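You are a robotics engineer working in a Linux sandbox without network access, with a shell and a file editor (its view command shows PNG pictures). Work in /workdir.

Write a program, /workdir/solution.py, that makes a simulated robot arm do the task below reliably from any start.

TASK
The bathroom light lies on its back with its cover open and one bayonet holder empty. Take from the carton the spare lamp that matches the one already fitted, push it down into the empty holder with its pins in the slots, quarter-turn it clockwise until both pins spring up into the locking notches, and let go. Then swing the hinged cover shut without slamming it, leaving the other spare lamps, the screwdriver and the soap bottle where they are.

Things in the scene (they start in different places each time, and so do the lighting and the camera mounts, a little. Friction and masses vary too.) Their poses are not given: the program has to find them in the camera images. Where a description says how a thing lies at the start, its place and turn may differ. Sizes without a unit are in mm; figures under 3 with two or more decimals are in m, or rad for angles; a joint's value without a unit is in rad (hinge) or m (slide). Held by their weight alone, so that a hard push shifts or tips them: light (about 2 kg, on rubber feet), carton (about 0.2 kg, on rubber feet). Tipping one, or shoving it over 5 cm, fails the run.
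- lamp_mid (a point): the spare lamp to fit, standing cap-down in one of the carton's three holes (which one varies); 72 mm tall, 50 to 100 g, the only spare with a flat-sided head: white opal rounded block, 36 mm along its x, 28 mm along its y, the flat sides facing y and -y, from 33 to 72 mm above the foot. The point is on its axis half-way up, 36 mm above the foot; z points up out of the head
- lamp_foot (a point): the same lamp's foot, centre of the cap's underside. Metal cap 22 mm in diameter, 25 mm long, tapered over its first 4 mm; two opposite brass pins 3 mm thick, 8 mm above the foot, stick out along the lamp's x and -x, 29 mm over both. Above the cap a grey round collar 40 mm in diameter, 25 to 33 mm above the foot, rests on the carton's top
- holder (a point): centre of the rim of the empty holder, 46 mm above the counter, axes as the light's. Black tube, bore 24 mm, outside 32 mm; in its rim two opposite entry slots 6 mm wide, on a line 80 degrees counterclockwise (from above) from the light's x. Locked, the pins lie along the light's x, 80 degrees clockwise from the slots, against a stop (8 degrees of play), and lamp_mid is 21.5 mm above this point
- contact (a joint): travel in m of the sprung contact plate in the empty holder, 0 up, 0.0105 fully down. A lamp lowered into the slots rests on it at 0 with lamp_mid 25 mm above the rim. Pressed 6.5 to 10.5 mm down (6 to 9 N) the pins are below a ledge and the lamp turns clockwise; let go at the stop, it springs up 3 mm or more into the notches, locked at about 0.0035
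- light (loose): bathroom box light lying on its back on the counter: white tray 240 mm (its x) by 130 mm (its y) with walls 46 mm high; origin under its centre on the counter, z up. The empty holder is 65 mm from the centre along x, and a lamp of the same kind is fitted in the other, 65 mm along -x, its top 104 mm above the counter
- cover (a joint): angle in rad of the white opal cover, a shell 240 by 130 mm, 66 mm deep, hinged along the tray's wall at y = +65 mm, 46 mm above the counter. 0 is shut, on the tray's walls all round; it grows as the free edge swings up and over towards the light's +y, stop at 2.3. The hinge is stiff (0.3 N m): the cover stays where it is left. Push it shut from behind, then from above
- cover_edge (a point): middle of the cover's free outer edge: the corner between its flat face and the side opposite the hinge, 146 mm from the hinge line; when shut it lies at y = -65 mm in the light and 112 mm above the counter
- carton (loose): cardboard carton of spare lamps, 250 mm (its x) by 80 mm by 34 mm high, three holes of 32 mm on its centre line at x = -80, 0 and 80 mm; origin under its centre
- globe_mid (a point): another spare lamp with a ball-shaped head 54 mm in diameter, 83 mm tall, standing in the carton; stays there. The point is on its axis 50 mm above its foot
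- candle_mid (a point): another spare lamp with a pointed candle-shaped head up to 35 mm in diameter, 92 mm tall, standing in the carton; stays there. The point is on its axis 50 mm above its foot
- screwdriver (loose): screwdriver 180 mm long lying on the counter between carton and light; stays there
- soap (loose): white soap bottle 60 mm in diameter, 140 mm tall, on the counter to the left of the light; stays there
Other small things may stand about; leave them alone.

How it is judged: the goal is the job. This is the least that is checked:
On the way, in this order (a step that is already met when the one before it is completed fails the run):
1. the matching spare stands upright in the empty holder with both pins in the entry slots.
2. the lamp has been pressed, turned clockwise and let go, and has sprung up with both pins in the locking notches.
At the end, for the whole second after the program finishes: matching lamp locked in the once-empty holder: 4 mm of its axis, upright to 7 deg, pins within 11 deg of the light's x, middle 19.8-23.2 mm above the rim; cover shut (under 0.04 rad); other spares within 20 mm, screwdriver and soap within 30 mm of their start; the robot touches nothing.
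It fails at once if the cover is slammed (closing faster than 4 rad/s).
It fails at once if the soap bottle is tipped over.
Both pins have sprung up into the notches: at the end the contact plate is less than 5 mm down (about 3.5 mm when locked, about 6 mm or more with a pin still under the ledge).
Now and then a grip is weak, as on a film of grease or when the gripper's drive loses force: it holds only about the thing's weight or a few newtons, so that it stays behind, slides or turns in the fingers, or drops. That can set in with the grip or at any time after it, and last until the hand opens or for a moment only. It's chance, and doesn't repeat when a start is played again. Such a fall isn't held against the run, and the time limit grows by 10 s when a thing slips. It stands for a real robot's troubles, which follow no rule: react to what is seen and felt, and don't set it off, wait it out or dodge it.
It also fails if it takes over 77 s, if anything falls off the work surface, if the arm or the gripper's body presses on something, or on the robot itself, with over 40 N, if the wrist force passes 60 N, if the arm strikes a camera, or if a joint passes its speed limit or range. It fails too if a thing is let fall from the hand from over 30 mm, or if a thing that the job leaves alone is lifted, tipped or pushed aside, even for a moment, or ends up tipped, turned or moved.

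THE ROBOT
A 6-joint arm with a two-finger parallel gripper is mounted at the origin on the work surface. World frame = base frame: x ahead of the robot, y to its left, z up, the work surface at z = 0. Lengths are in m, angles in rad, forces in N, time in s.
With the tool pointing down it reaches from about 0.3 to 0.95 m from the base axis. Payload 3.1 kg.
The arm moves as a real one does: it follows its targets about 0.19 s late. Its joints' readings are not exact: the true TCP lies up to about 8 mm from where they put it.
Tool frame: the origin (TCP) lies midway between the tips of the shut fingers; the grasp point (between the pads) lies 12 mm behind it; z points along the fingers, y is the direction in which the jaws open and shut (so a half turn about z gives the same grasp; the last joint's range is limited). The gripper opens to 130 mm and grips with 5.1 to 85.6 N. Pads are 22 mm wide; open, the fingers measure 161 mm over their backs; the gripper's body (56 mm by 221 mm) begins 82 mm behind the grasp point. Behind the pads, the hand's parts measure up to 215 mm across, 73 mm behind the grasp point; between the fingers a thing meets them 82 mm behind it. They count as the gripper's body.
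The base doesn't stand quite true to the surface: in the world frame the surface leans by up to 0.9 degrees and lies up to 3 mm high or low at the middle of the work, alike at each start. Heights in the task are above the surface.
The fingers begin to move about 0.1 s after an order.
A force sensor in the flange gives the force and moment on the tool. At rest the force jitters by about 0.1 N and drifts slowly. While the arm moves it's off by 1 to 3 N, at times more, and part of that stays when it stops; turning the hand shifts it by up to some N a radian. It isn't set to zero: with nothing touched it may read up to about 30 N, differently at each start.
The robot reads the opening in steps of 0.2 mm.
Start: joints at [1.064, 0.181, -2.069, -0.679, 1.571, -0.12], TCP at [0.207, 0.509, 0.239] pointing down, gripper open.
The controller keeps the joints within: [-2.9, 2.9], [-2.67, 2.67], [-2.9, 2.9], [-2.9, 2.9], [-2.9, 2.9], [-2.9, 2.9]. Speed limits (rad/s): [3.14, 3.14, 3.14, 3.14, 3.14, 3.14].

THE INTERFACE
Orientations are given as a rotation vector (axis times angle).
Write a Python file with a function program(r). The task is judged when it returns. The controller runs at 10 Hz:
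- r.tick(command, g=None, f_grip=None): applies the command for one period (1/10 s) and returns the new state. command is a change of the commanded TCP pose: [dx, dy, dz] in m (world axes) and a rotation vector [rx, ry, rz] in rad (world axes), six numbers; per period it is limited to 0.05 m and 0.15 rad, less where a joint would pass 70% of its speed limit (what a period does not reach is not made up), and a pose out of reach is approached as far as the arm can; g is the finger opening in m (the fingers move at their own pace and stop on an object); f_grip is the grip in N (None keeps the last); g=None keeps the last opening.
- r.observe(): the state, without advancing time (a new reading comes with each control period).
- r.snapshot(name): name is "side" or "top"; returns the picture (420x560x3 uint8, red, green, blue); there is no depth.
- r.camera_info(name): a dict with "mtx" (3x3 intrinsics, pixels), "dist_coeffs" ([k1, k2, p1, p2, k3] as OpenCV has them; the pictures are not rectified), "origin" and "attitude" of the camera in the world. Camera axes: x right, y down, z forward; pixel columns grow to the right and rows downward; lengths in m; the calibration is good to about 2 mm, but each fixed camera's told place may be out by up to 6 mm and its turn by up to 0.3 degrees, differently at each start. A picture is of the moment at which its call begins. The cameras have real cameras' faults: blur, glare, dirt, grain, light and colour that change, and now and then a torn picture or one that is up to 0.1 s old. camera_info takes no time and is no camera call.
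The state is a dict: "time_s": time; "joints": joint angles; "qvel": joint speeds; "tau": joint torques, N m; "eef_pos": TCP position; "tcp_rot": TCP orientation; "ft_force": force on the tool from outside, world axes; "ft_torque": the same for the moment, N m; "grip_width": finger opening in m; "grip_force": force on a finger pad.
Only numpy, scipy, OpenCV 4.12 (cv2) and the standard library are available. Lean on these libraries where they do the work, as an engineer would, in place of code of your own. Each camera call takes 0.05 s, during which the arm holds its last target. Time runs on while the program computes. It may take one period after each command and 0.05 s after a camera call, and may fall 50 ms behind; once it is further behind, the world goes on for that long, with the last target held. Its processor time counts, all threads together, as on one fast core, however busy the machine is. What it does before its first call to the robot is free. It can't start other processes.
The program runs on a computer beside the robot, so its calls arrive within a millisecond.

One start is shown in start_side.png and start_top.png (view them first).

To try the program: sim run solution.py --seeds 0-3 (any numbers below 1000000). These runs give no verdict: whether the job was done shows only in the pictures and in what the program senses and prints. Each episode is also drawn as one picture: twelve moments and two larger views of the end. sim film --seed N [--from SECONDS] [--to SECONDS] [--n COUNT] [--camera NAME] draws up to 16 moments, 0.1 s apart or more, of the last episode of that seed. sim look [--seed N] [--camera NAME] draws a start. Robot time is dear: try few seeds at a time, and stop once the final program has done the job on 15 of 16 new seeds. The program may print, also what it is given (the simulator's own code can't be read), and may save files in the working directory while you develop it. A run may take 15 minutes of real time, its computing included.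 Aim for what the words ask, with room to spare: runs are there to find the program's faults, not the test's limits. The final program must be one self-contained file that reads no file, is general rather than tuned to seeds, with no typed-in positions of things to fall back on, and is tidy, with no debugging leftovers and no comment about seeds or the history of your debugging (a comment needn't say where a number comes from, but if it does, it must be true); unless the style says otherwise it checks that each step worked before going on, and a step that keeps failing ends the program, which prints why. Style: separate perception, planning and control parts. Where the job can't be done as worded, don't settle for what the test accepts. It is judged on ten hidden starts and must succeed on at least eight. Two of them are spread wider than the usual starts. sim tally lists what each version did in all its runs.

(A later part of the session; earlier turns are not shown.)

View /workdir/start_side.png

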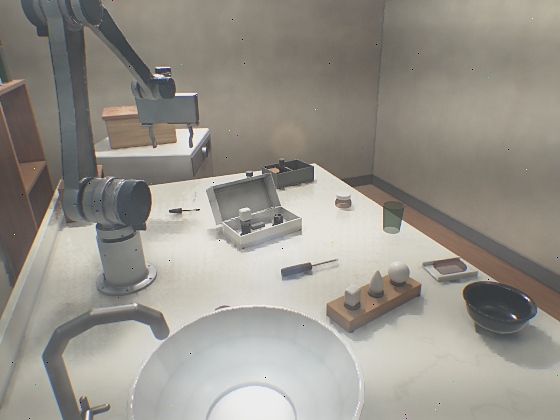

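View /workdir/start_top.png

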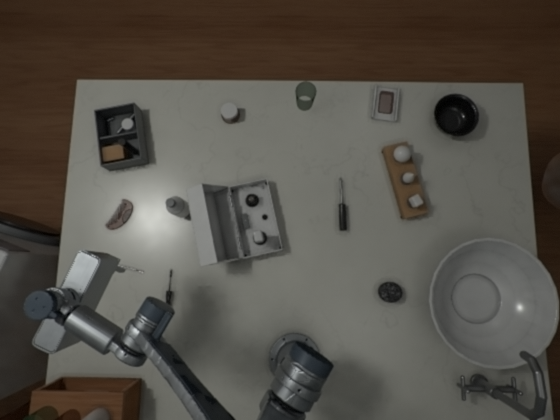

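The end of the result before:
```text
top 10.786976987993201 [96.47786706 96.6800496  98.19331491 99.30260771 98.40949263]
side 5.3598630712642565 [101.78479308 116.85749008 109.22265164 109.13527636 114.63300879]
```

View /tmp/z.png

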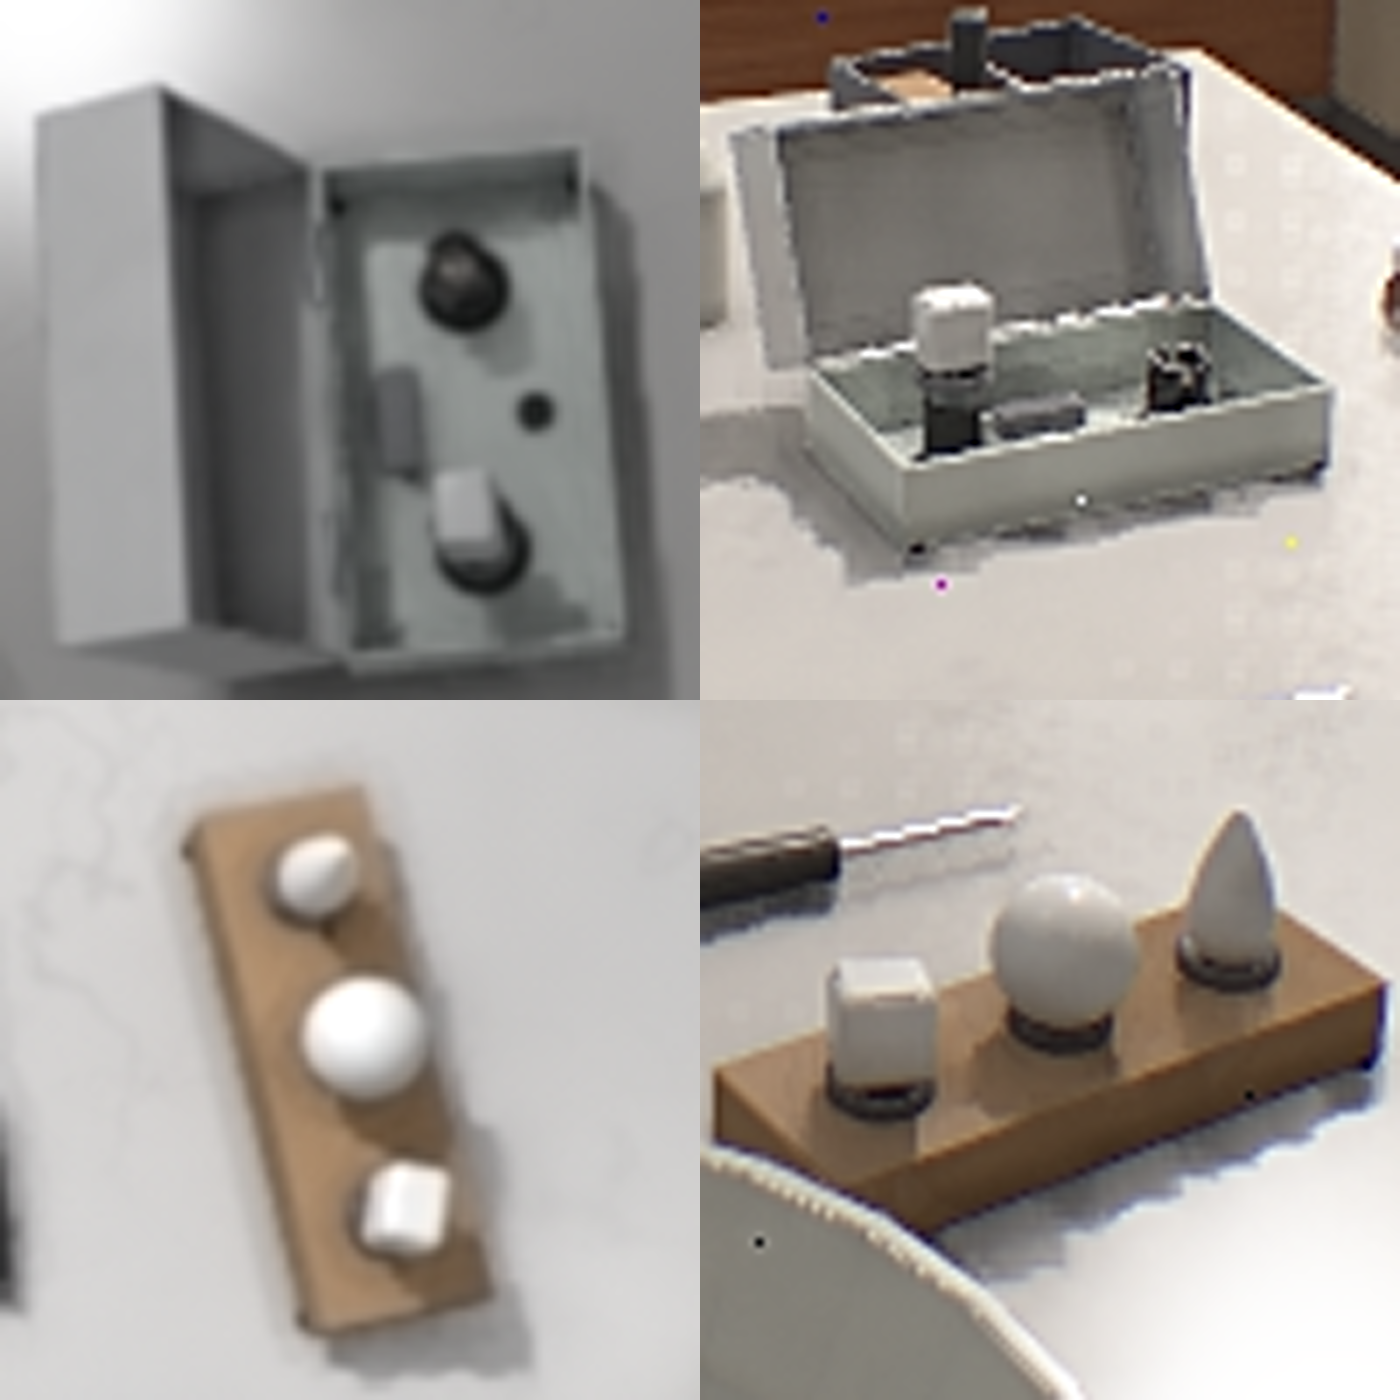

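```bash
cd /workdir; cat > dev/perc.py <<'E'
import itertools
from dataclasses import dataclass

import cv2
import numpy as np
from scipy import ndimage, optimize
from scipy.spatial.transform import Rotation

cv2.setNumThreads(1)

MM = 1e-3
UP = np.array([0.0, 0.0, 1.0])

# ------------------------------------------------------------------ the things

TRAY_HALF = np.array([120, 65]) * MM
RIM_Z = 46 * MM                     # tray walls, hinge line and holder rim
COVER_DEPTH = 66 * MM
HOLDER_X = 65 * MM
HOLDER_RADIUS = 16 * MM
FITTED_TOP = 104 * MM
CARTON_HALF = np.array([125, 40]) * MM
CARTON_TOP = 34 * MM
CARTON_HOLES = np.array([-80, 0, 80]) * MM
HEAD_HALF = np.array([18, 14]) * MM
LAMP_HEIGHT = 72 * MM
HEAD_START = 33 * MM
CAP_LENGTH = 25 * MM
COLLAR_RADIUS = 20 * MM
SOAP_RADIUS = 30 * MM
SOAP_HEIGHT = 140 * MM
REACH = (0.28, 0.97)


class Failure(Exception):
    """A step has kept failing; the message says why."""


def heading(angle):
    return np.array([np.cos(angle), np.sin(angle), 0.0])


def wrap(angle, period=2 * np.pi):
    return (angle + period / 2) % period - period / 2


def placed(points, x, y, yaw):
    """Points of a thing standing at (x, y, yaw), in the world frame."""
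    return np.asarray(points) @ np.array([heading(yaw), heading(yaw + np.pi / 2), UP]) + (x, y, 0)


def cover_point(x, out, up, angle):
    """Light-frame place of the cover's point that lies, when shut, `out` from the hinge and `up` above it."""
    c, s = np.cos(angle), np.sin(angle)
    return np.array([x, TRAY_HALF[1] - out * c + up * s, RIM_Z + out * s + up * c])


# ------------------------------------------------------------------ perception

class View:
    """One camera's calibration and a steady picture from it."""

    def __init__(self, info, frames):
        self.mtx, self.dist = np.array(info["mtx"], float), np.array(info["dist_coeffs"], float)
        self.origin = np.array(info["origin"], float)
        self.attitude = Rotation.from_rotvec(info["attitude"])
        self.shift = np.zeros(2)
        stack = np.sort(np.array(frames), axis=0)
        self.rgb = (stack[1:-1] if len(stack) > 2 else stack).mean(0, dtype=np.float32)
        log = np.log(self.rgb + 0.1 * self.rgb.mean())
        self.layers = {"grey": log.mean(2), "blue": log[..., 2], "brown": log[..., 0] - log[..., 2]}
        self._gradients = {}
        self._matrix = self.attitude.as_matrix()

    def project(self, points):
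        points = np.asarray(points, float)
        local = (points.reshape(-1, 3) - self.origin) @ self._matrix
        xy = local[:, :2] / local[:, 2:]
        r2 = (xy ** 2).sum(1, keepdims=True)
        k1, k2, _, _, k3 = self.dist
        pixels = xy * (1 + r2 * (k1 + r2 * (k2 + r2 * k3))) * np.diag(self.mtx)[:2] + self.mtx[:2, 2]
        return (pixels + self.shift).reshape(points.shape[:-1] + (2,))

    def on_plane(self, pixels, z):
        """World points at height z seen at the given pixels."""
        pixels = np.asarray(pixels, float).reshape(-1, 1, 2) - self.shift
        xy = cv2.undistortPoints(pixels, self.mtx, self.dist)[:, 0]
        rays = self.attitude.apply(np.c_[xy, np.ones(len(xy))])
        return self.origin + rays * (z - self.origin[2]) / rays[:, 2:]

    def gradient(self, layer, blur):
        if (layer, blur) not in self._gradients:
            smooth = cv2.GaussianBlur(self.layers[layer], (0, 0), blur)
            self._gradients[layer, blur] = np.dstack([cv2.Scharr(smooth, -1, 1, 0, scale=1 / 32),
                                                      cv2.Scharr(smooth, -1, 0, 1, scale=1 / 32)])
        return self._gradients[layer, blur]

    def step_across(self, pieces, layer, blur):
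        """Mean slope of a layer across pixel segments (..., 2, 2), positive when rising to their right."""
        start, run = pieces[..., 0, :], pieces[..., 1, :] - pieces[..., 0, :]
        spots = start[..., None, :] + run[..., None, :] * np.linspace(0.1, 0.9, 5)[:, None]
        slope = sample(self.gradient(layer, blur), spots).mean(-2)
        return (slope[..., 1] * run[..., 0] - slope[..., 0] * run[..., 1]) / (np.linalg.norm(run, axis=-1) + 1e-6)


def sample(image, pixels):
    grid = pixels.reshape(-1, pixels.shape[-2], 2).astype(np.float32)
    values = cv2.remap(image, grid, None, cv2.INTER_LINEAR, borderMode=cv2.BORDER_REPLICATE)
    return values.reshape(pixels.shape[:-1] + image.shape[2:])


def evidence(slope, scale=0.02):
    """Saturating worth of an edge, so that no single strong edge decides a fit."""
    return np.arcsinh(slope / scale)


def chop(path, count):
    """A polyline as an array of short segments, `count` to each leg."""
    path = np.asarray(path, float)
    knots = path[:-1, None] + (path[1:] - path[:-1])[:, None] * np.linspace(0, 1, count + 1)[:, None]
    return np.stack([knots[:, :-1], knots[:, 1:]], 2).reshape(-1, 2, path.shape[1])


def ring(radius, z, count=16):
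    angles = np.linspace(0, 2 * np.pi, count, endpoint=False)
    return np.c_[radius * np.cos(angles), radius * np.sin(angles), np.full(count, z)]


def rectangle(half, z):
    return np.c_[np.array([(1, 1), (-1, 1), (-1, -1), (1, -1)]) * half, np.full(4, z)]


def lathe(profile):
    """Surface points of a round body, from (radius, height) pairs in mm."""
    return np.vstack([ring(radius * MM, z * MM) for radius, z in profile])


def head_shape():
    """Surface points of the block head, from the lamp's foot."""
    bevel = 3 * MM
    levels = [(0, HEAD_START + bevel), (0, LAMP_HEIGHT - bevel), (bevel, LAMP_HEIGHT)]
    return np.vstack([rectangle(HEAD_HALF - inset - cut, z) for inset, z in levels for cut in ((0, bevel), (bevel, 0))])


def outline(view, points, count):
    """Silhouette of a convex body as `count` pixel segments, the body on their right."""
    hull = cv2.convexHull(view.project(points).astype(np.float32))[:, 0]
    hull = np.vstack([hull, hull[:1]])
    length = np.r_[0, np.cumsum(np.linalg.norm(np.diff(hull, axis=0), axis=1))]
    at = np.linspace(0, length[-1], count + 1)
    knots = np.c_[np.interp(at, length, hull[:, 0]), np.interp(at, length, hull[:, 1])]
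    return np.stack([knots[:-1], knots[1:]], 1)


def climb(score, start, steps, rounds=150):
    """Local maximum of score near start; returns (score, place)."""
    start, steps = np.asarray(start, float), np.asarray(steps, float)
    simplex = np.vstack([np.zeros(len(start)), np.eye(len(start))])
    best = optimize.minimize(lambda u: -score(start + u * steps), simplex[0], method="Nelder-Mead",
                             options={"initial_simplex": simplex, "xatol": 0.04, "fatol": np.inf, "maxfev": rounds})
    return -best.fun, start + best.x * steps


def peaks(image, size, count):
    """Pixel (column, row) of the strongest local maxima."""
    rows, cols = np.nonzero(image == cv2.dilate(image, np.ones((size, size), np.uint8)))
    order = np.argsort(-image[rows, cols])[:count]
    return np.c_[cols[order], rows[order]]


def within_reach(points):
    distance = np.hypot(points[..., 0], points[..., 1])
    return (distance > REACH[0]) & (distance < REACH[1]) & (points[..., 0] > 0)


BLOCK = head_shape()
GLOBE = lathe([(27 * np.sin(a), 56 + 27 * np.cos(a)) for a in np.linspace(0, 2.5, 9)])
CANDLE = lathe([(15, 34), (17.5, 45), (16, 58), (11, 74), (2, 92)])
HOLDER = lathe([(16, 46), (16, 8)])
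SOAP_BODY = lathe([(30, 0), (30, 95), (14, 122)])
SOAP_CAP = lathe([(14, 124), (14, 140)])


@dataclass
class Light:
    x: float
    y: float
    yaw: float
    cover: float
    z: float = 0.0

    def world(self, point):
        return placed(point, self.x, self.y, self.yaw) + self.z * UP


TRAY_RIM = chop(rectangle(TRAY_HALF, RIM_Z)[[1, 2, 3, 0]], 5)
TRAY_FRONT = np.vstack([chop(rectangle(TRAY_HALF, 3 * MM)[2:], 5)]
                       + [chop([corner, corner + (RIM_Z - 3 * MM) * UP], 1) for corner in rectangle(TRAY_HALF, 3 * MM)[2:]])


def cover_edges(angle):
    half, width = TRAY_HALF[0], 2 * TRAY_HALF[1]
    rim = [cover_point(x, out, 0, angle) for x, out in ((-half, 0), (-half, width), (half, width), (half, 0))]
    lip = [cover_point(x, width, up, angle) for x, up in ((-half, 0), (-half, COVER_DEPTH), (half, COVER_DEPTH), (half, 0))]
    return np.vstack([chop(rim, 4), chop(rim[1:3], 3), chop(lip, 2), chop(lip[1:3], 5)])


def light_score(view, pose, blur, front=False):
    """How well the light at pose (x, y, yaw, cover angle) explains a picture."""
    edges = np.vstack([TRAY_RIM, cover_edges(pose[3])] + [TRAY_FRONT] * front)
    score = evidence(np.abs(view.step_across(view.project(placed(edges, *pose[:3])), "grey", blur))).sum()
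    holder = outline(view, placed(HOLDER + (HOLDER_X, 0, 0), *pose[:3]), 8)
    head = outline(view, placed(BLOCK + (-HOLDER_X, 0, FITTED_TOP - LAMP_HEIGHT), *pose[:3]), 8)
    score += evidence(-view.step_across(holder, "grey", blur)).sum() * 0.5
    score += evidence(view.step_across(head, "grey", blur)).sum()
    return score


def light_candidates(top):
    """Rough poses, best first: each dark spot is tried as the empty holder at each turn."""
    grey = top.layers["grey"]
    dark = cv2.GaussianBlur(grey, (0, 0), 9) - cv2.GaussianBlur(grey, (0, 0), 3.5)
    spots = top.on_plane(peaks(dark, 11, 150), RIM_Z / 2)
    yaws = np.radians(np.arange(-180, 180, 3))
    openings = (1.8, 2.0, 2.2)
    shapes = [np.array([placed(edges - (HOLDER_X, 0, 0), 0, 0, yaw) for yaw in yaws])
              for edges in [TRAY_RIM] + [cover_edges(angle) for angle in openings]]
    sockets = np.array([-2 * HOLDER_X * heading(yaw) + 8 * MM * UP for yaw in yaws])
    found = []
    for spot in spots[within_reach(spots)][:25] * (1, 1, 0):
        tray, *covers = [evidence(np.abs(top.step_across(top.project(s + spot), "grey", 1.5))).sum(1) for s in shapes]
        darkness = sample(dark, top.project([spot + RIM_Z / 2 * UP]))[0]
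        score = tray + np.max(covers, 0) + 8 * evidence(darkness) + 4 * evidence(sample(dark, top.project(sockets + spot)))
        i = score.argmax()
        centre = spot - HOLDER_X * heading(yaws[i])
        found.append((score[i], (*centre[:2], yaws[i], openings[np.argmax(covers, 0)[i]])))
    return [pose for _, pose in sorted(found, reverse=True)]


def align(view, score, span=5):
    """Take up the difference between two cameras' calibrations as a shift of one's picture."""
    def shifted(shift):
        view.shift = np.array(shift, float)
        return score()
    grid = itertools.product(np.arange(-span, span + 1), repeat=2)
    best, view.shift = climb(shifted, max(grid, key=shifted), (0.5, 0.5), 30)
    return best


def find_light(top, side):
    fits = []
    for pose in light_candidates(top)[:4]:
        pose = np.array(pose)
        pose[3] = max(np.arange(1.6, 2.35, 0.04), key=lambda a: light_score(top, (*pose[:3], a), 1.0))
        fits.append(climb(lambda p: light_score(top, p, 1.0), pose, (3 * MM, 3 * MM, 0.03, 0.04), 80))
    pose = max(fits, key=lambda fit: fit[0])[1]
    align(side, lambda: light_score(side, pose, 1.0, True))

    def both(p):
        side.shift = p[4:]
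        return light_score(top, p, 0.6) + light_score(side, p, 0.7, True)
    state = np.r_[pose, side.shift]
    state[3] = max(np.arange(1.6, 2.35, 0.02), key=lambda a: both(np.r_[state[:3], a, state[4:]]))
    for _ in range(2):
        score, state = climb(both, state, (2 * MM, 2 * MM, 0.015, 0.02, 0.6, 0.6))
    side.shift = state[4:]
    print('light', round(score), [round(f[0]) for f in fits], side.shift.round(1), (pose-state[:4]).round(4),end=' ')
    return Light(*state[:4])


CARTON_BOX = np.vstack([rectangle(CARTON_HALF, 3 * MM), rectangle(CARTON_HALF, CARTON_TOP)])


def carton_score(view, pose):
    return evidence(view.step_across(outline(view, placed(CARTON_BOX, *pose), 48), "brown", 0.8)).sum()


def find_carton(top):
    """Pose (x, y, yaw) of the brown oblong, by a matched filter on a plan of the counter."""
    cell = 6 * MM
    xs, ys = np.meshgrid(np.arange(0, 1.1, cell), np.arange(-0.9, 0.9, cell), indexing="ij")
    plan = np.dstack([xs, ys, np.full_like(xs, 0.7 * CARTON_TOP)])
    brown = sample(cv2.GaussianBlur(top.layers["brown"], (0, 0), 1), top.project(plan))
    reachable = within_reach(plan)
    u, v = np.mgrid[-28:29, -28:29] * cell
    found = []
    for yaw in np.radians(np.arange(-90, 90, 6)):
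        along, across = u * np.cos(yaw) + v * np.sin(yaw), v * np.cos(yaw) - u * np.sin(yaw)
        beyond = np.maximum(np.abs(along) - CARTON_HALF[0], np.abs(across) - CARTON_HALF[1])
        inside, around = (beyond < 0) & (beyond > -20 * MM), (beyond > 4 * MM) & (beyond < 24 * MM)
        response = cv2.filter2D(brown, -1, np.float32(inside / inside.sum() - around / around.sum()))
        i = np.unravel_index(np.where(reachable, response, -np.inf).argmax(), brown.shape)
        found.append((response[i], (xs[i], ys[i], yaw)))
    pose = max(found)[1]
    for step in (4, 1.5):
        score, pose = climb(lambda p: carton_score(top, p), pose, (step * MM, step * MM, step * 0.01))
    print('carton',round(score),end=' ')
    return pose


def head_score(top, side, shape, pose):
    """How well a white head on a lamp standing in the carton explains both pictures."""
    points = placed(shape + (CARTON_TOP - CAP_LENGTH) * UP, *pose)
    score = evidence(top.step_across(outline(top, points, 20), "blue", 0.5), 0.08).mean()
    return score + 0.7 * evidence(np.abs(side.step_across(outline(side, points, 20), "blue", 0.6)), 0.08).mean()


def find_spare(top, side, carton):
    """Pose (x, y, yaw) of the spare with the block head, and the places of the other two."""
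    align(side, lambda: carton_score(side, carton))
    print(side.shift.round(1),end=' ')
    holes = placed(np.c_[CARTON_HOLES, np.zeros((3, 2))], *carton)[:, :2]

    def fit(shape, hole, yaw):
        def score(p):
            return head_score(top, side, shape, p) - 0.1 * (np.linalg.norm(p[:2] - hole) / (6 * MM)) ** 2
        return climb(score, (*hole, yaw), (2 * MM, 2 * MM, 0.2), 50)

    def fit_block(hole):
        return max((fit(BLOCK, hole, yaw) for yaw in np.radians(np.arange(0, 180, 30))), key=lambda f: f[0])
    fits = [[fit_block(hole), fit(GLOBE, hole, 0), fit(CANDLE, hole, 0)] for hole in holes]
    worth=lambda o: sum(fits[hole][kind][0] for kind, hole in enumerate(o))
    order = max(itertools.permutations(range(3)), key=worth)
    print('margin %.2f'%(worth(order)-max(worth(o) for o in itertools.permutations(range(3)) if o[0]!=order[0])),end=' ')
    h=holes[order[0]]
    ff=[fit(BLOCK, h, yaw) for yaw in np.radians(np.arange(0, 180, 30))]; b=max(ff,key=lambda f:f[0])
    print('ym %.2f'%(b[0]-max(f[0] for f in ff if abs(wrap(f[1][2]-b[1][2],np.pi))>.4)), 'off',((b[1][:2]-h)*1e3).round(1),end=' ')
    return [fits[hole][kind][1] for kind, hole in enumerate(order)]
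E
cat > dev/tp.py <<'E'
import sys,pickle,time; sys.path.insert(0,'/workdir/dev')
from perc import *
def L(s): return pickle.load(open(f'/workdir/data/c{s}.pkl','rb'))
K=4
def tile(v,c,segs,half,K):
    c=v.project([c])[0].astype(int); x0,y0=c[0]-half,c[1]-half
    im=v.rgb[y0:y0+2*half,x0:x0+2*half,::-1]; im=(im*255/np.percentile(im,99.5)).clip(0,255).astype(np.uint8)
    im=cv2.resize(im,None,fx=K,fy=K,interpolation=cv2.INTER_CUBIC)
    for s in segs:
        p=((s-(x0,y0)+.5)*K-.5); cv2.line(im,tuple((p[0]*16).astype(int)),tuple((p[1]*16).astype(int)),(0,0,255),1,cv2.LINE_AA,4)
    return im
A=[];B=[];R={}
for s in range(30):
    d=L(s); t=time.process_time()
    top,side=[View(d['info'][n],d[n]) for n in('top','side')]
    print(s,end=' ')
    l=find_light(top,side); t1=time.process_time()
    e=np.vstack([TRAY_RIM,cover_edges(l.cover)])
    A.append(np.hstack([tile(v,l.world([0,.06,.07]),v.project(l.world(e)),58,1.5) for v in(top,side)]))
    t2=time.process_time()
    c=find_carton(top); sp=find_spare(top,side,c)
    print('\n    L',np.round([l.x,l.y,np.degrees(l.yaw),l.cover],3),'C',np.round([c[0],c[1],np.degrees(c[2])],3),'rel yaw %.0f'%np.degrees(wrap(sp[0][2]-c[2],np.pi)),'t %.2f %.2f'%(t1-t,time.process_time()-t2))
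    pts=placed(BLOCK+.009*UP,*sp[0]); tf=chop(placed(rectangle(HEAD_HALF-.002,.081)[[0,1,2,3,0]],*sp[0]),1)
    B.append(np.hstack([tile(v,(*sp[0][:2],.06),v.project(tf),14,6) for v in(top,side)]))
    R[s]=(l,c,sp)
for n,X in(('A',A),('B',B)): cv2.imwrite(f'/tmp/{n}.png',np.vstack([np.hstack(X[i:i+5]) for i in range(0,30,5)]))
E
OMP_NUM_THREADS=1 python3 dev/tp.py
```

View /tmp/A.png

View /tmp/B.png

```text
0 light 127 [54, 61, 59, 60] [-7.8  1.9] [0.001  0.0004 0.0362 0.0282] carton 86 [-1.8  1.9] margin 1.18 ym 0.68 off [-0.1 -1.3] 
    L [  0.141   0.57  107.554   2.27 ] C [ 0.46  -0.176 21.141] rel yaw -25 t 0.50 0.40
1 light 139 [69, 59, 63, 61] [-4.9  5.2] [ 0.0006 -0.0025  0.0052 -0.0241] carton 90 [3.9 3.8] margin 1.09 ym 0.71 off [ 0.9 -0.6] 
    L [ 8.20000e-02  5.22000e-01 -1.77439e+02  1.78700e+00] C [ 0.426 -0.209  9.547] rel yaw 3 t 0.47 0.40
2 light 279 [122, 74, 68, 72] [-0.9 -1.5] [ 0.0008  0.0001 -0.0025 -0.003 ] carton 70 [-2.3  6.1] margin 0.01 ym 0.02 off [3.3 0.4] 
    L [  0.524   0.146 -12.006   2.125] C [ 0.425 -0.836  1.362] rel yaw 87 t 0.50 0.40
Traceback (most recent call last):
  File "/workdir/dev/tp.py", line 24, in <module>
    B.append(np.hstack([tile(v,(*sp[0][:2],.06),v.project(tf),14,6) for v in(top,side)]))
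                        ~~~~^^^^^^^^^^^^^^^^^^^^^^^^^^^^^^^^^^^^^^^
  File "/workdir/dev/tp.py", line 7, in tile
    im=v.rgb[y0:y0+2*half,x0:x0+2*half,::-1]; im=(im*255/np.percentile(im,99.5)).clip(0,255).astype(np.uint8)
                                                         ~~~~~~~~~~~~~^^^^^^^^^
IndexError: index -1 is out of bounds for axis 0 with size 0
```

```text
The path /tmp/A.png does not exist. Please provide a valid path.
```

```text
The path /tmp/B.png does not exist. Please provide a valid path.
```

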